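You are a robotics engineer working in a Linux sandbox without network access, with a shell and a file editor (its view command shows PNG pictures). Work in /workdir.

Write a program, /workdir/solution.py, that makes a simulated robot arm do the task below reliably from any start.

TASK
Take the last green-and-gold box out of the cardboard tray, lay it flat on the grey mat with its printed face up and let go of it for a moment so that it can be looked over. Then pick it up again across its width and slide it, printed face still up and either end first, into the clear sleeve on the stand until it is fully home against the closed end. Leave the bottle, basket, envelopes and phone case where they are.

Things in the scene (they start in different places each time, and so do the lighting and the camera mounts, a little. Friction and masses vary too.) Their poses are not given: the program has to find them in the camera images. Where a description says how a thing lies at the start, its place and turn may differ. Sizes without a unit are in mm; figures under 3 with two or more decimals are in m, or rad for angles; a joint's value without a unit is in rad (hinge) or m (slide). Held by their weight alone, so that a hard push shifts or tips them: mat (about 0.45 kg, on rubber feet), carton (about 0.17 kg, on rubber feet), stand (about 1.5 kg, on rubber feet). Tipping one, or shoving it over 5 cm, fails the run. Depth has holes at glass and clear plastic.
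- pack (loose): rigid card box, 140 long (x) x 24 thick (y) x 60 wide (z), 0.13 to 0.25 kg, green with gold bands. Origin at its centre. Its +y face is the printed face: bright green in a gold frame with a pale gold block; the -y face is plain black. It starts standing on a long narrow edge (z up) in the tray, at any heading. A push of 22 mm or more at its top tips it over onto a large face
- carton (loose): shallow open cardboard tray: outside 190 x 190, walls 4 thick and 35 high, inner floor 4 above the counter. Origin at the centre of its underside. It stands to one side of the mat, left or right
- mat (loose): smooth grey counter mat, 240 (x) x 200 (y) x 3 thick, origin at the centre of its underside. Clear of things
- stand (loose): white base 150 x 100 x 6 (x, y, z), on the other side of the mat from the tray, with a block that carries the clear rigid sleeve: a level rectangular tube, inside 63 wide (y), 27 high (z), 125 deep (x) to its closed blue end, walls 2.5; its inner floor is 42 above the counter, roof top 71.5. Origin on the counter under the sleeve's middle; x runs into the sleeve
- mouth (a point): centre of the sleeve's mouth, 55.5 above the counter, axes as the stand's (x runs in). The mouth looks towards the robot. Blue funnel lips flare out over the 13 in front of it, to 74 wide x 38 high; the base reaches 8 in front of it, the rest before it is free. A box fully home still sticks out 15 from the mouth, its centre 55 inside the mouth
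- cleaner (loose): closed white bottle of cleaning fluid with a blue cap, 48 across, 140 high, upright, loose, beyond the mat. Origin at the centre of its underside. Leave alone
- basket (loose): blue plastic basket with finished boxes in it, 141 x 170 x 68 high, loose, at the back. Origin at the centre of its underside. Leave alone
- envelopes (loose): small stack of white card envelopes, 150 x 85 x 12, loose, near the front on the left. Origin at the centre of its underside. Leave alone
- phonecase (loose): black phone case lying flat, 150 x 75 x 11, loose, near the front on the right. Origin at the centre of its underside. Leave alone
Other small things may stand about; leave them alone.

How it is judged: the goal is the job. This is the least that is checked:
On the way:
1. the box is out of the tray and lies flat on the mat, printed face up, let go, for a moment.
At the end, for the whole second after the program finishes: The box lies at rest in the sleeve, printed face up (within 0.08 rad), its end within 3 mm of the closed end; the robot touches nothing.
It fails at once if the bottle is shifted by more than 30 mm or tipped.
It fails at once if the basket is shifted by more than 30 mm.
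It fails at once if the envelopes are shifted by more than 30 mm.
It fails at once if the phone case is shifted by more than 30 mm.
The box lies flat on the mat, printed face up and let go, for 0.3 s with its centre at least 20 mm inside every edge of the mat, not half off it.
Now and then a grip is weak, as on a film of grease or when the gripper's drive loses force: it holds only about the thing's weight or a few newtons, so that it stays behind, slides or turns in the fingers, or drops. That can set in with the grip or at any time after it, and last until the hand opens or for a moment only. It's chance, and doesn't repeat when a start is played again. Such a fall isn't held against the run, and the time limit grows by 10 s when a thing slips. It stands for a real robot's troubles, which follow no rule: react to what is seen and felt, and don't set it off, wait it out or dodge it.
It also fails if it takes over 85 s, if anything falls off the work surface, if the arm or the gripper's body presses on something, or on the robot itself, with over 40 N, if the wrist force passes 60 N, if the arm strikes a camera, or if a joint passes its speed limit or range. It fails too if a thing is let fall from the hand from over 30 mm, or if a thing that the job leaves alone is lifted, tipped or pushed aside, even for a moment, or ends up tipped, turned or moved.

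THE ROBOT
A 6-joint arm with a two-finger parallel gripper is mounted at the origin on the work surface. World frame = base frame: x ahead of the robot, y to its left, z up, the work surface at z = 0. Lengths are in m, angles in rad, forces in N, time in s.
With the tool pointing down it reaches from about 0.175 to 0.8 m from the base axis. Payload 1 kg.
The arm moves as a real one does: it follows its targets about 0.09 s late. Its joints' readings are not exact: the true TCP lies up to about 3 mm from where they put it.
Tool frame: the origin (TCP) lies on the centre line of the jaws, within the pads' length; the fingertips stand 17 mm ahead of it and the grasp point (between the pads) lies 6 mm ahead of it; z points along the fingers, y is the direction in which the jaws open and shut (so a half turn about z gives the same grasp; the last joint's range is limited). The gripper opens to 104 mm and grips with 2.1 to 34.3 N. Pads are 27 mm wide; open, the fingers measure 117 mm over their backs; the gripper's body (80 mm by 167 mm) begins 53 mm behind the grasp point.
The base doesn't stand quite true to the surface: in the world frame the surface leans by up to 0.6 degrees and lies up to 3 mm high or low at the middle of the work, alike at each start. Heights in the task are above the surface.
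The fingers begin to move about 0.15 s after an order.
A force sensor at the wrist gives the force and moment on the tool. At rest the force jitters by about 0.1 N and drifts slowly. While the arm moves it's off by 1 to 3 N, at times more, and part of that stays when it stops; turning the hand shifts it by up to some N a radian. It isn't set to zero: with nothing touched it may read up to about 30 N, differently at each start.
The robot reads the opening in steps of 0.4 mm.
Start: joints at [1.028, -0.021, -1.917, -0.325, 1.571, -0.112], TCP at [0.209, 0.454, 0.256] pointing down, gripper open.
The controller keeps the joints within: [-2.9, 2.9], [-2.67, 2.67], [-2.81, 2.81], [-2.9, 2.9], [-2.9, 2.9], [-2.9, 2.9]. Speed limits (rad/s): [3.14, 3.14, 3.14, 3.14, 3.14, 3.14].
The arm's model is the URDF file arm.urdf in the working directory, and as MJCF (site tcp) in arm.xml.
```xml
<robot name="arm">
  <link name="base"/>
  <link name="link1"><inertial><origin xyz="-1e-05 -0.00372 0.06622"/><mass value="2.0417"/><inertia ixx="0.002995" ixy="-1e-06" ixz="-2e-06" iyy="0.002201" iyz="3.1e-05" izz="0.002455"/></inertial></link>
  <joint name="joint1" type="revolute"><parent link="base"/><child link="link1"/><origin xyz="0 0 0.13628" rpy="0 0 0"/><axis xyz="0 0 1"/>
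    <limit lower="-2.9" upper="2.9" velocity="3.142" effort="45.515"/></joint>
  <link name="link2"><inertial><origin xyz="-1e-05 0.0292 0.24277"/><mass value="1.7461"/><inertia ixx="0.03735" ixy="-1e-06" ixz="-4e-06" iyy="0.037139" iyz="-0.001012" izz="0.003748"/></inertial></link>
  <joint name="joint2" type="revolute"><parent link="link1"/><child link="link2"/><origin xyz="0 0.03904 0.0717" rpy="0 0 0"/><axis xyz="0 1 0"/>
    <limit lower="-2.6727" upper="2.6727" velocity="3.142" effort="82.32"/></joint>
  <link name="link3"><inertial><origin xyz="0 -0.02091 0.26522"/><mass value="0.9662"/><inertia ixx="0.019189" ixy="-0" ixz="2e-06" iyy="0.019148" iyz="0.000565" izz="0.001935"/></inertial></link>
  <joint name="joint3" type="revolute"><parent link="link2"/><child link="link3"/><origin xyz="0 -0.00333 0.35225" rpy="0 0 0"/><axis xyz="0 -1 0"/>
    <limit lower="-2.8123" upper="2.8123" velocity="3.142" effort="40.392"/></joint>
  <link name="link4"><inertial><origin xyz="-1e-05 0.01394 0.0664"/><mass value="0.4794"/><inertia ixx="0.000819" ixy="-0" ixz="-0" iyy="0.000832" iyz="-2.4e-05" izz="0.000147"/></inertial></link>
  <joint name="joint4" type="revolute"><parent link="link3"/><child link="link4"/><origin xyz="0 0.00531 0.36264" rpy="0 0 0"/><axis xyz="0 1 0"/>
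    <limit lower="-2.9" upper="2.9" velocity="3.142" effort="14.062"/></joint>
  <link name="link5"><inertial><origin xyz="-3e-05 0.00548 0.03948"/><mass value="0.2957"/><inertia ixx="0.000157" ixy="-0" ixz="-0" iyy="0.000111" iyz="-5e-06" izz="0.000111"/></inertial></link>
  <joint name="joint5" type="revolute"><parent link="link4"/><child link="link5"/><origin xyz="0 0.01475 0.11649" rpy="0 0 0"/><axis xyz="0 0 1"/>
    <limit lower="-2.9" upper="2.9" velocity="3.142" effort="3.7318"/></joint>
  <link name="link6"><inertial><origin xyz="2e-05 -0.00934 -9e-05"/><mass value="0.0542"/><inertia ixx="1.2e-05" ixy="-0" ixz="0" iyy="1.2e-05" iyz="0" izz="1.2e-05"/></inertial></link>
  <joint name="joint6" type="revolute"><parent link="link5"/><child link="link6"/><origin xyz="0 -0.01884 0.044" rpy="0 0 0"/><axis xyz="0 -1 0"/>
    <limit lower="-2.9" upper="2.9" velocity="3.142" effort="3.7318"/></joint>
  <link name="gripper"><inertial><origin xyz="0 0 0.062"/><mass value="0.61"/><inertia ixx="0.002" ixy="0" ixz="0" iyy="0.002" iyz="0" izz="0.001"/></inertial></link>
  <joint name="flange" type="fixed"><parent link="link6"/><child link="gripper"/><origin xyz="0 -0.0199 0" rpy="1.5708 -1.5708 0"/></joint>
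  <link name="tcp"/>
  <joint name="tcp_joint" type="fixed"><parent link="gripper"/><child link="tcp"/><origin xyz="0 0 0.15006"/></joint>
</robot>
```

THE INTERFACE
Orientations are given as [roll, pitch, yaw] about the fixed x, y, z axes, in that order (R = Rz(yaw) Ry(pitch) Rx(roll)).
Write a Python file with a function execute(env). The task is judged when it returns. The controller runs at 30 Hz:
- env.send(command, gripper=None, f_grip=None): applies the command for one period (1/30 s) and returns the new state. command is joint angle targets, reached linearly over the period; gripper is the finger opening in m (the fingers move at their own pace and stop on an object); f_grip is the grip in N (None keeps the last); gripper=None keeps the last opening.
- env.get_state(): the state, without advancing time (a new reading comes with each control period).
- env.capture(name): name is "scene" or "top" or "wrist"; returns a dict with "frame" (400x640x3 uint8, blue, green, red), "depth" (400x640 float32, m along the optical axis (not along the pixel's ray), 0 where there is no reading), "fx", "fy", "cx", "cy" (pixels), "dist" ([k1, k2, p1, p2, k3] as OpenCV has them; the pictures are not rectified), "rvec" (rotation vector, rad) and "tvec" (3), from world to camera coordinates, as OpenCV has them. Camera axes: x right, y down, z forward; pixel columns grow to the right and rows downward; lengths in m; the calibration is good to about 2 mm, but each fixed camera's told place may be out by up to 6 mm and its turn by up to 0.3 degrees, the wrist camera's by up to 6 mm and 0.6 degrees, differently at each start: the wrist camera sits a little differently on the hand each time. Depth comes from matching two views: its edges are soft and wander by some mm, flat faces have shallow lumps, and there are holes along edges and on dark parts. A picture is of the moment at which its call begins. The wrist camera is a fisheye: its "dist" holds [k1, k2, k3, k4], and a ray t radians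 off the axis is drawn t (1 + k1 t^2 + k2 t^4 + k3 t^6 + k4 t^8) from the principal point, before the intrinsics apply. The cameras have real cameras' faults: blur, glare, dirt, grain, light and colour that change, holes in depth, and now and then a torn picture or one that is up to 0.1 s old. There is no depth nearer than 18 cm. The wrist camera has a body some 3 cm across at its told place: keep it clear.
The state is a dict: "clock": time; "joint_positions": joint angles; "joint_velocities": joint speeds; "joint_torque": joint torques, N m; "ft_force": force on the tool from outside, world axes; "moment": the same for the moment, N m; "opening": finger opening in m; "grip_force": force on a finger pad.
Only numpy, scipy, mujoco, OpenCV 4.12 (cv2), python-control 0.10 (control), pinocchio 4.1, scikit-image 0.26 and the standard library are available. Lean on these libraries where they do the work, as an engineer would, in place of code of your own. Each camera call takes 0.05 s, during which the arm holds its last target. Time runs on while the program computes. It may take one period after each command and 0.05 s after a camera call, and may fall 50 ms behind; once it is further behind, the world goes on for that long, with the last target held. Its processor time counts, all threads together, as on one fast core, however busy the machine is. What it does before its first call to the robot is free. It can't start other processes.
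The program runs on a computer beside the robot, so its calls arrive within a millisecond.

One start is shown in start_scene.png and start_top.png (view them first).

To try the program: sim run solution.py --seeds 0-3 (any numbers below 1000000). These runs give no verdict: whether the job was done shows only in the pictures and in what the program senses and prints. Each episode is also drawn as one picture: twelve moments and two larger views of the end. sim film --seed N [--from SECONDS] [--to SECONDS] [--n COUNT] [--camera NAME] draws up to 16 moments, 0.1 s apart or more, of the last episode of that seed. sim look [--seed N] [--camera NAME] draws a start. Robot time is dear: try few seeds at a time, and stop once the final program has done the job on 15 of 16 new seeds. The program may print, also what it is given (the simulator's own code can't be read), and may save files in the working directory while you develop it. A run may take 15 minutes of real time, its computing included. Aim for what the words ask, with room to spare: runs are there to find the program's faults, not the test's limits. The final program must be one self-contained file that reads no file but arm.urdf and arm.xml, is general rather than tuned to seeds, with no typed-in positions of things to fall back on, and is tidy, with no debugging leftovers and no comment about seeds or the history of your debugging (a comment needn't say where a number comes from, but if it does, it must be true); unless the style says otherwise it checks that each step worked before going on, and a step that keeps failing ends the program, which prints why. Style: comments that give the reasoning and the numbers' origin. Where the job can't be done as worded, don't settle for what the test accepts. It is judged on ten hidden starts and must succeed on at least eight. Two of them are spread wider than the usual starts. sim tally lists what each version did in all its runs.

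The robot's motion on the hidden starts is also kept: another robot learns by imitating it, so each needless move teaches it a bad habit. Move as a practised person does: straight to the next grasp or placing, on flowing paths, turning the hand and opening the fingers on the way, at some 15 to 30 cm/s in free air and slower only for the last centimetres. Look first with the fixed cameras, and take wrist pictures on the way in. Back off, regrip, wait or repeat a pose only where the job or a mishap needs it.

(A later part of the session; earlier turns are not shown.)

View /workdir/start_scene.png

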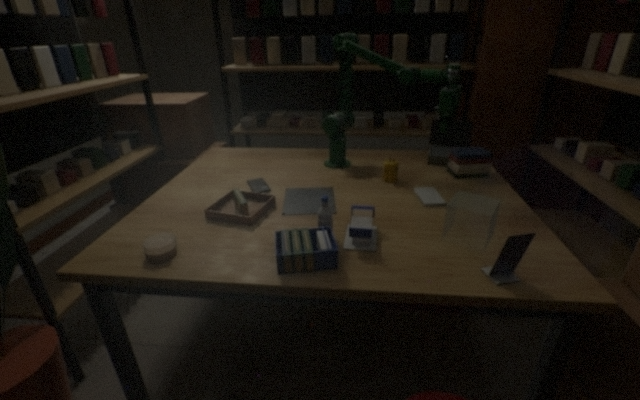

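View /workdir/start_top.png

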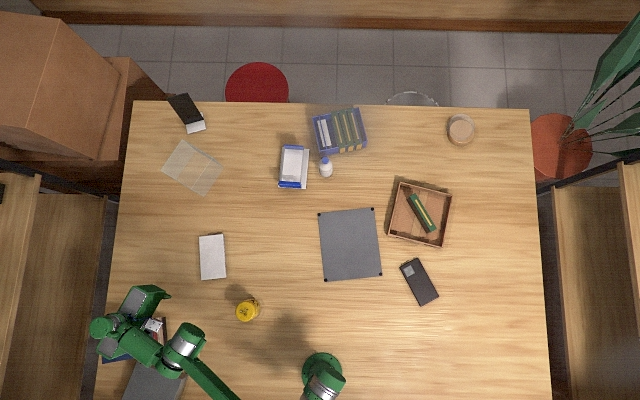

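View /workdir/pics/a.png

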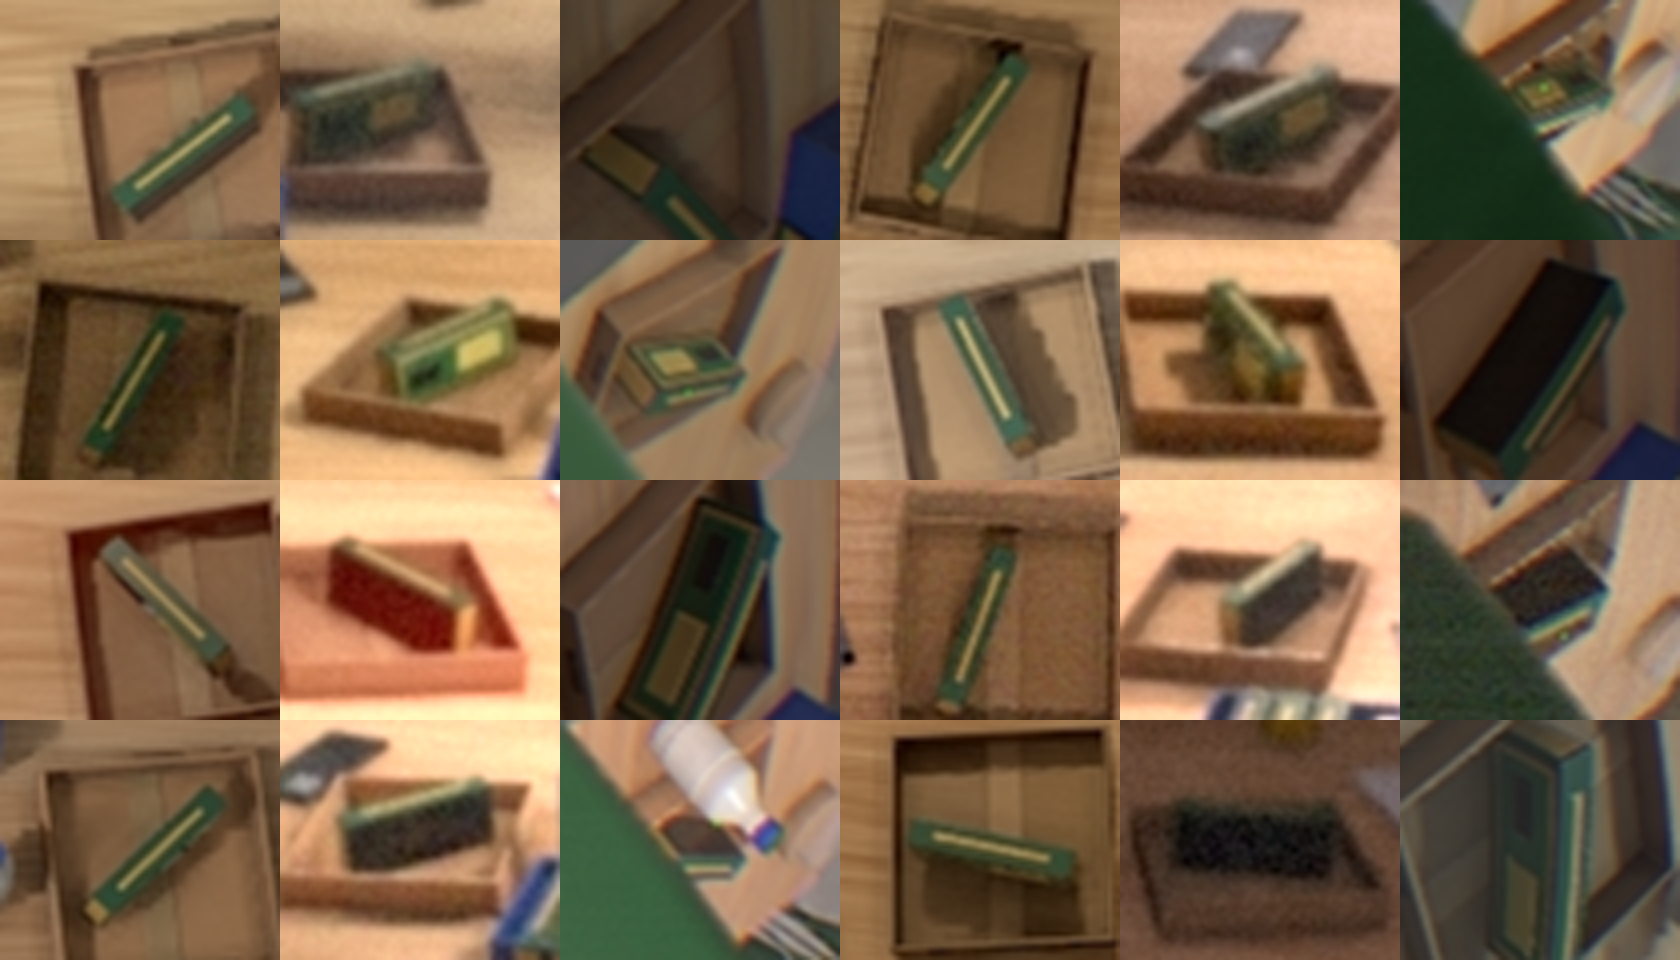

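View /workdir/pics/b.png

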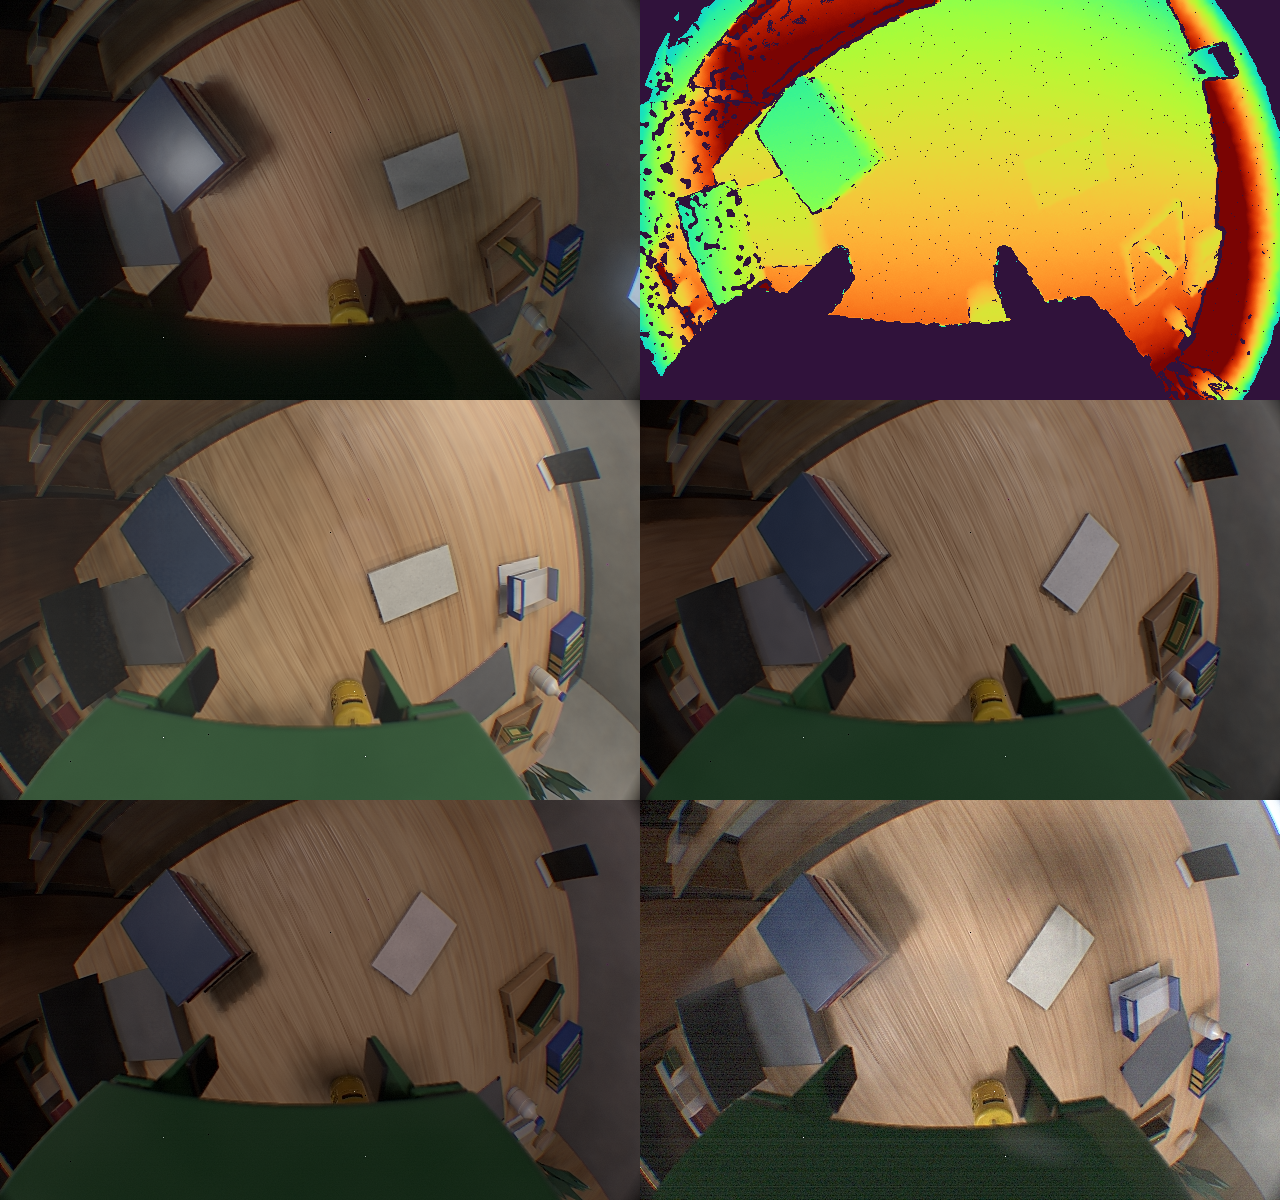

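```bash
cd /workdir; cat > dev/v3.py <<'E'
import pickle,glob,numpy as np,cv2
np.set_printoptions(precision=2,suppress=True,linewidth=150)
def cloud(c,fish):
    K=np.array([[c['fx'],0,c['cx']],[0,c['fy'],c['cy']],[0,0,1]])
    g=np.mgrid[:400:2,:640:2][::-1].reshape(2,-1).T.astype('f8')
    r=(cv2.fisheye.undistortPoints if fish else cv2.undistortPoints)(g[:,None],K,np.array(c['dist']))[:,0]
    R=cv2.Rodrigues(np.array(c['rvec']))[0];d=c['depth'][::2,::2].ravel()
    return (((np.c_[r,np.ones(len(r))]*d[:,None])-c['tvec'])@R)[(d>0)&(np.abs(r).max(1)<2)]
A={}
for i,f in enumerate(sorted(glob.glob('dev/data/start*'))):
    d=pickle.load(open(f,'rb'));s=''
    for n in ('top','top2','scene','wrist'):
        P=cloud(d[n],n=='wrist');P=P[(P[:,0]>.15)&(P[:,0]<.85)&(abs(P[:,1])<.55)&(abs(P[:,2])<.03)]
        X=np.c_[P[:,0]-.5,P[:,1],np.ones(len(P))];k=np.ones(len(P),bool)
        for t in (.01,.006,.005,.005):
            c=np.linalg.lstsq(X[k],P[k,2],rcond=None)[0];e=P[:,2]-X@c;k=abs(e)<t
        A.setdefault(n,[]).append(c*1e3);s+=f' {n} {c*1e3} sd {e[k].std()*1e3:.1f}'
    print(s)
for n in A: print(n,np.mean(A[n],0),np.std(A[n],0))
E
python dev/v3.py; sim look --seed 3 --camera nonsense
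```

```text
 top [-1.69 14.41  5.23] sd 2.5 top2 [-1.94 14.32  5.2 ] sd 2.5 scene [ 1.33 11.64 -0.22] sd 2.4 wrist [-2.05  3.43  3.07] sd 1.2
 top [3.49 9.21 6.76] sd 2.5 top2 [4.24 9.24 6.86] sd 2.6 scene [-0.99 14.97 -1.47] sd 2.5 wrist [5.4  2.62 3.02] sd 1.2
 top [0.87 5.93 5.59] sd 2.5 top2 [1.47 5.43 5.65] sd 2.5 scene [ 0.57  5.78 -2.17] sd 2.5 wrist [-4.03  5.18  2.93] sd 1.1
 top [-0.19  9.91  6.34] sd 2.5 top2 [ 0.69 10.23  6.42] sd 2.5 scene [-4.77 13.27  7.87] sd 2.5 wrist [-7.28  5.58  2.38] sd 1.2
 top [-0.55  7.26 -4.78] sd 2.5 top2 [-1.17  7.85 -4.67] sd 2.5 scene [-3.16 10.25  6.76] sd 2.6 wrist [-2.44  4.33 -4.9 ] sd 1.0
 top [ 0.54 10.35 -0.87] sd 2.5 top2 [-0.29 10.31 -0.86] sd 2.5 scene [-1.73  8.07  6.9 ] sd 2.5 wrist [2.39 5.7  0.79] sd 1.1
 top [2.19 4.68 2.15] sd 2.5 top2 [2.34 3.79 2.14] sd 2.5 scene [ 0.99  9.43 -0.97] sd 2.5 wrist [-2.87  3.23  6.11] sd 1.3
 top [4.41 8.83 1.84] sd 2.5 top2 [4.5  8.82 1.85] sd 2.5 scene [-5.71  9.03  1.53] sd 2.4 wrist [ 0.16 -1.69  7.32] sd 1.3
top [1.13 8.82 2.78] [1.95 2.8  3.78]
top2 [1.23 8.75 2.82] [2.22 3.01 3.78]
scene [-1.68 10.3   2.28] [2.49 2.74 3.93]
wrist [-1.34  3.55  2.59] [3.68 2.25 3.44]
refused: cameras: scene, top, wrist
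```

```bash
cd /workdir; cat > dev/gather.py <<'E'
# first data-gathering run: hand-read poses are not used, only a crude top-camera survey
import pickle,time,numpy as np,cv2,mujoco
from scipy.spatial.transform import Rotation as Rot
m=mujoco.MjModel.from_xml_path('arm.xml');D=mujoco.MjData(m)
def fk(q):
    D.qpos[:]=q;mujoco.mj_kinematics(m,D);R=D.site_xmat[0].reshape(3,3).copy();return D.site_xpos[0]+.006*R[:,2],R
def rot(p): return Rot.from_euler('ZXY',p[3:]).as_matrix()@np.diag([1,-1,-1.])
def ik(p,q):
    R=rot(p);t=p[:3]-.006*R[:,2];J=np.zeros((6,6));q=q.copy()
    for _ in range(6):
        D.qpos[:]=q;mujoco.mj_kinematics(m,D);mujoco.mj_comPos(m,D);mujoco.mj_jacSite(m,D,J[:3],J[3:],0)
        e=np.r_[t-D.site_xpos[0],Rot.from_matrix(R@D.site_xmat[0].reshape(3,3).T).as_rotvec()]
        q+=np.linalg.solve(J,e)
    return q
def surf(p): return .0025+.009*p[1]
def survey(c):
    K=np.array([[c['fx'],0,c['cx']],[0,c['fy'],c['cy']],[0,0,1]])
    g=np.mgrid[:400,:640][::-1].reshape(2,-1).T.astype('f8')
    r=cv2.undistortPoints(g[:,None],K,np.array(c['dist']))[:,0]
    R=cv2.Rodrigues(np.array(c['rvec']))[0];C=-R.T@c['tvec'];ray=(np.c_[r,np.ones(len(r))]@R).reshape(400,640,3)
    W=C+ray*c['depth'][...,None]
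    def at(z): return (C+ray*((z-C[2])/ray[...,2:]))[...,:2]
    G=at(0);area=(G[...,0]>.25)&(G[...,0]<.85)&(abs(G[...,1])<.45)
    f=cv2.GaussianBlur(c['frame'],(0,0),1).astype('f4')
    def best(mask,z,size):
        n,l=cv2.connectedComponents(cv2.morphologyEx((mask&area).astype('u1'),cv2.MORPH_OPEN,np.ones((3,3))));P=at(z);o=[]
        for i in range(1,n):
            (x,y),(a,b),t=cv2.minAreaRect(P[l==i].astype('f4'))
            if a<b:a,b,t=b,a,t+90
            o.append((abs(a-size[0])+abs(b-size[1]),x,y,(np.radians(t)+np.pi/2)%np.pi-np.pi/2))
        return np.array(min(o)[1:])
    return best((W[...,2]>.045)&(c['depth']>0),.066,(.14,.024)),best((f[...,2]-f[...,0])/(f[...,2]+f[...,0])<.12,.005,(.24,.2)),best(c['depth']==0,.07,(.13,.07))
def execute(env):
    L={'s':[],'c':[]};s=env.get_state();q=s['joint_positions'].copy();x,R=fk(q)
    P=np.r_[x,Rot.from_matrix(R@np.diag([1,-1,-1.])).as_euler('ZXY')]
    def cap(n,tag):
        c=env.capture(n);L['c'].append((tag,n,c,L['s'][-1][2] if L['s'] else s));return c
    def go(G,T,g=None,f=None,tag='',caps=(),stop=None):
        nonlocal P,q
        P0=P.copy();n=int(T*30);G=np.array(G,float);g0=env.get_state()['opening']
        for i in range(1,n+1):
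            u=i/n;u=u*u*(3-2*u);P=P0+(G-P0)*u;q=ik(P,q)
            st=env.send(q,g if not isinstance(g,tuple) else g[0]+(g[1]-g[0])*i/n,f);L['s'].append((tag,P.copy(),st,q.copy()))
            if i in [int(k*n) for k in caps]: cap('wrist',tag)
            if stop and stop(st): break
    box,mat,st=survey(cap('top','start'));cap('scene','start');cap('wrist','start');print(box,mat,st)
    side=-1 if abs(box[1])<0 else 1
    go(P,.3,tag='hold')
    go([*box[:2],.16,box[2],0,0],2.5,.07,tag='app',caps=(.4,.55,.7,.85,1))
    z=surf(box)+.004+.048
    go([*box[:2],z,box[2],0,0],.9,tag='down',caps=(.4,));go(P,.7,0,30,tag='close',caps=(1,))
    go([*box[:2],z+.11,box[2],0,0],.8,tag='lift',caps=(1,))
    th=.61*side;yaw=st[2];ex=np.array([np.cos(yaw),np.sin(yaw)]);ey=np.array([-ex[1],ex[0]])
    # roll>0 leans the hand toward -y
    gp=mat[:2]+side*ey*.012;zl=surf(mat)+.003+.048*np.cos(th)+.012*abs(np.sin(th))
    go([*gp,z+.11,yaw,th,0],1.6,tag='carry');go([*gp,zl+.012,yaw,th,0],.8,tag='lower');go(P,.3,tag='w');cap('scene','tilt');cap('top','tilt')
    f0=env.get_state()['ft_force'][2]
    go([*gp,zl-.008,yaw,th,0],1.2,tag='touch',stop=lambda s:s['ft_force'][2]-f0>2.5)
    u=np.r_[-rot(P)[:,2],0,0,0]
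    go(P+.005*u,.7,(.024,.104),tag='open');go(P+.03*u,.4,tag='out')
    pit=-.26;g2=mat[:2]-.035*ex
    go([*g2,.09,yaw,0,pit],.9,tag='over',caps=(.7,1));go(P,.3,tag='w');c=cap('wrist','flat')
    go([*g2,surf(mat)+.003+.019,yaw,0,pit],.8,tag='down2',caps=(.4,));go(P,.7,0,34,tag='close2',caps=(1,))
    zi=P[2]+.0405+surf(st)-surf(mat)
    go([*g2,zi,yaw,0,pit],.6,tag='lift2',caps=(1,))
    mo=st[:2]-.0625*ex
    go([*(mo-(.105+.013+.07)*ex),zi,yaw,0,pit],1.6,tag='carry2',caps=(.7,1))
    go([*(mo-(.105+.013+.015)*ex),zi,yaw,0,pit],.7,tag='near',caps=(.5,1));go(P,.3,tag='w');cap('scene','near');cap('top','near')
    f0=env.get_state()['ft_force']
    go([*(mo-.038*ex),zi,yaw,0,pit],2.5,tag='ins',caps=(.3,.6),stop=lambda s:np.linalg.norm(s['ft_force']-f0)>8)
    go(P,.4,.08,tag='rel',caps=(1,));go([*(mo-.105*ex),zi,yaw,0,pit],.7,tag='back');go(P,.6,.02,tag='shut',caps=(1,))
    f0=env.get_state()['ft_force']
    go([*(mo-.022*ex),zi,yaw,0,pit],2.5,tag='push',stop=lambda s:np.linalg.norm(s['ft_force']-f0)>7);go(P,.3,tag='w',caps=(1,))
    go([*(mo-.06*ex),zi+.05,yaw,0,pit],.7,tag='end',caps=(1,));cap('top','end')
    pickle.dump(L,open('/workdir/dev/data/g_%d.pkl'%(box[0]*1e4),'wb'))
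E
sim run dev/gather.py --seeds 1-2; ls dev/data pics
```

```text
seed 1: ran (24.31 s, 0.14 s of it while the program computed)
  peaks (forces smoothed over 0.04 s; joint_speed as a share of its limit): {'wrist_N': 8.16, 'joint_speed': 0.47}
  printed:
    [ 0.58459485  0.13993105 -0.92442223] [ 0.52710098 -0.09773633 -0.25173504] [ 0.52369952 -0.29989502 -0.04359781]
seed 2: ran (25.68 s, 0.05 s of it while the program computed)
  peaks (forces smoothed over 0.04 s; joint_speed as a share of its limit): {'wrist_N': 14.99, 'joint_speed': 0.35}
  printed:
    /workdir/dev/gather.py:32: RuntimeWarning: invalid value encountered in divide
      return best((W[...,2]>.045)&(c['depth']>0),.066,(.14,.024)),best((f[...,2]-f[...,0])/(f[...,2]+f[...,0])<.12,.005,(.24,.2)),best(c['depth']==0,.07,(.13,.07))
    [ 0.62596536 -0.18756428 -0.65251768] [0.48459703 0.05452917 0.19531362] [ 0.64331383  0.29049498 -0.17767439]
seed 1 drawn, picture: /workdir/pics/film_10_1.png
seed 2 drawn, picture: /workdir/pics/film_10_2.png
2 run
dev/data:
g_5845.pkl
g_6259.pkl
start_1799221642353136530.pkl
start_1799221642362759470.pkl
start_1799221642748985427.pkl
start_1799221642817057763.pkl
start_1799221647481354905.pkl
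start_1799221647625380476.pkl
start_1799221647971616535.pkl
start_1799221648215144201.pkl

pics:
a.png
b.png
film_10_1.png
film_10_2.png
look_1.png
look_2.png
look_3.png
```

View /workdir/pics/film_10_1.png

```bash
cd /workdir; cat > dev/sheet.py <<'E'
import pickle,sys,numpy as np,cv2
L=pickle.load(open(sys.argv[1],'rb'))
ims=[]
for tag,n,c,s in L['c']:
    if n!='wrist':continue
    im=c['frame'].copy();im=cv2.convertScaleAbs(im,alpha=110/im.mean());cv2.putText(im,f"{len(ims)} {tag} {s['clock']:.1f}",(5,390),0,.7,(255,255,255),2);ims.append(im)
if len(sys.argv)>3: ims=[ims[int(i)] for i in sys.argv[3].split(',')]
while len(ims)%3: ims.append(0*ims[0])
cv2.imwrite(sys.argv[2],np.vstack([np.hstack(ims[i:i+3]) for i in range(0,len(ims),3)]))
E
python dev/sheet.py dev/data/g_5845.pkl pics/a.png 2,3,4,5,7,8,9,11,13,15,16,17,18,21,23;python dev/sheet.py dev/data/g_6259.pkl pics/b.png 2,3,4,5,7,8,9,11,13,15,16,17,18,21,23
```

View /workdir/pics/a.png

View /workdir/pics/b.png

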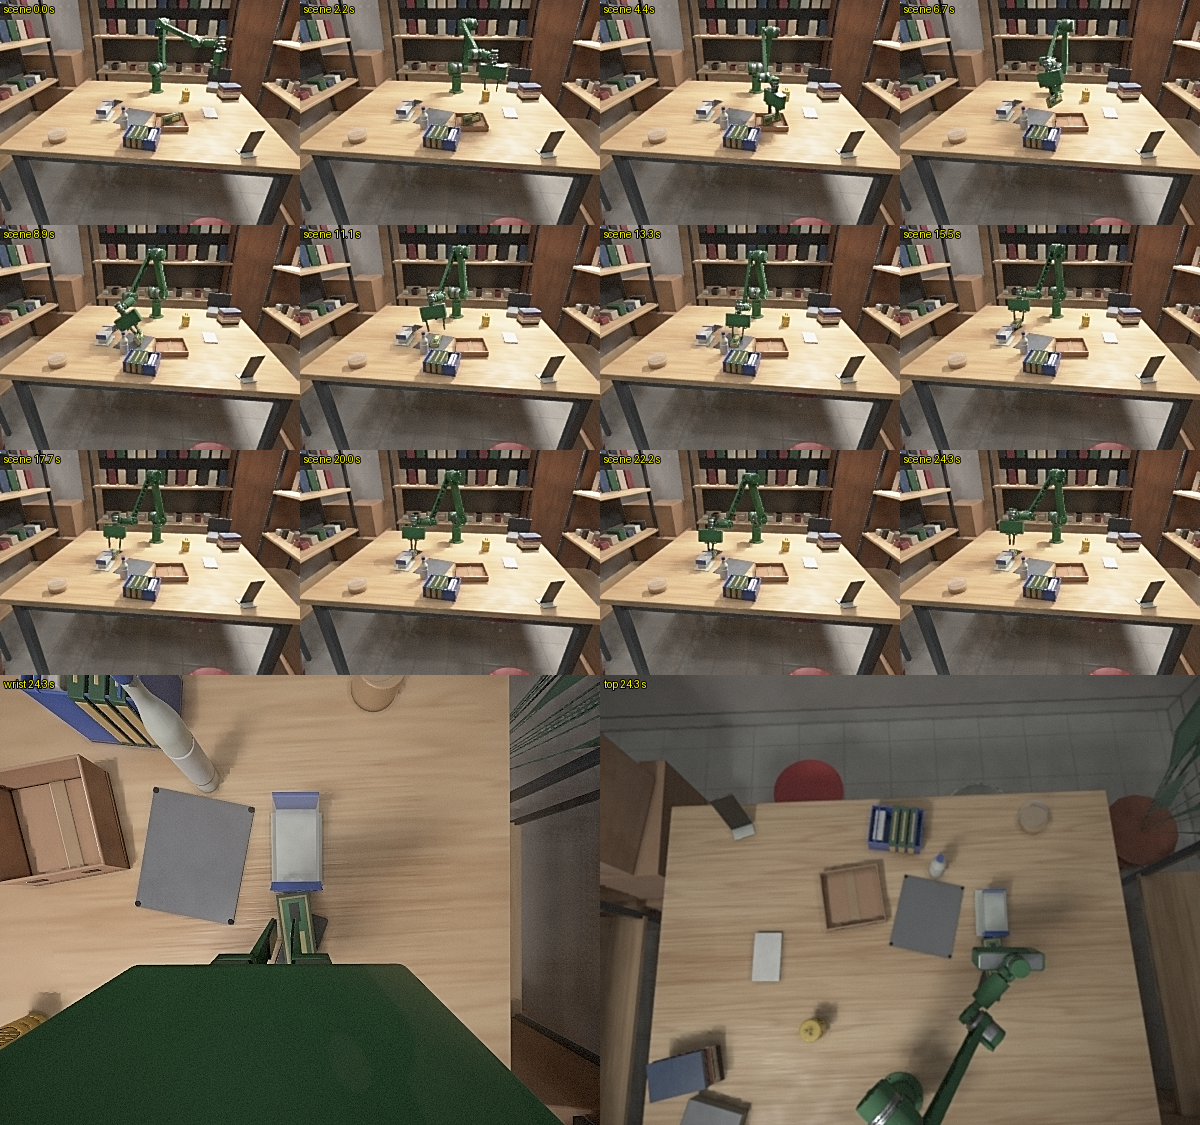

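```text
Traceback (most recent call last):
  File "/workdir/dev/sheet.py", line 7, in <module>
    if len(sys.argv)>3: ims=[ims[int(i)] for i in sys.argv[3].split(',')]
                             ~~~^^^^^^^^
IndexError: list index out of range
```

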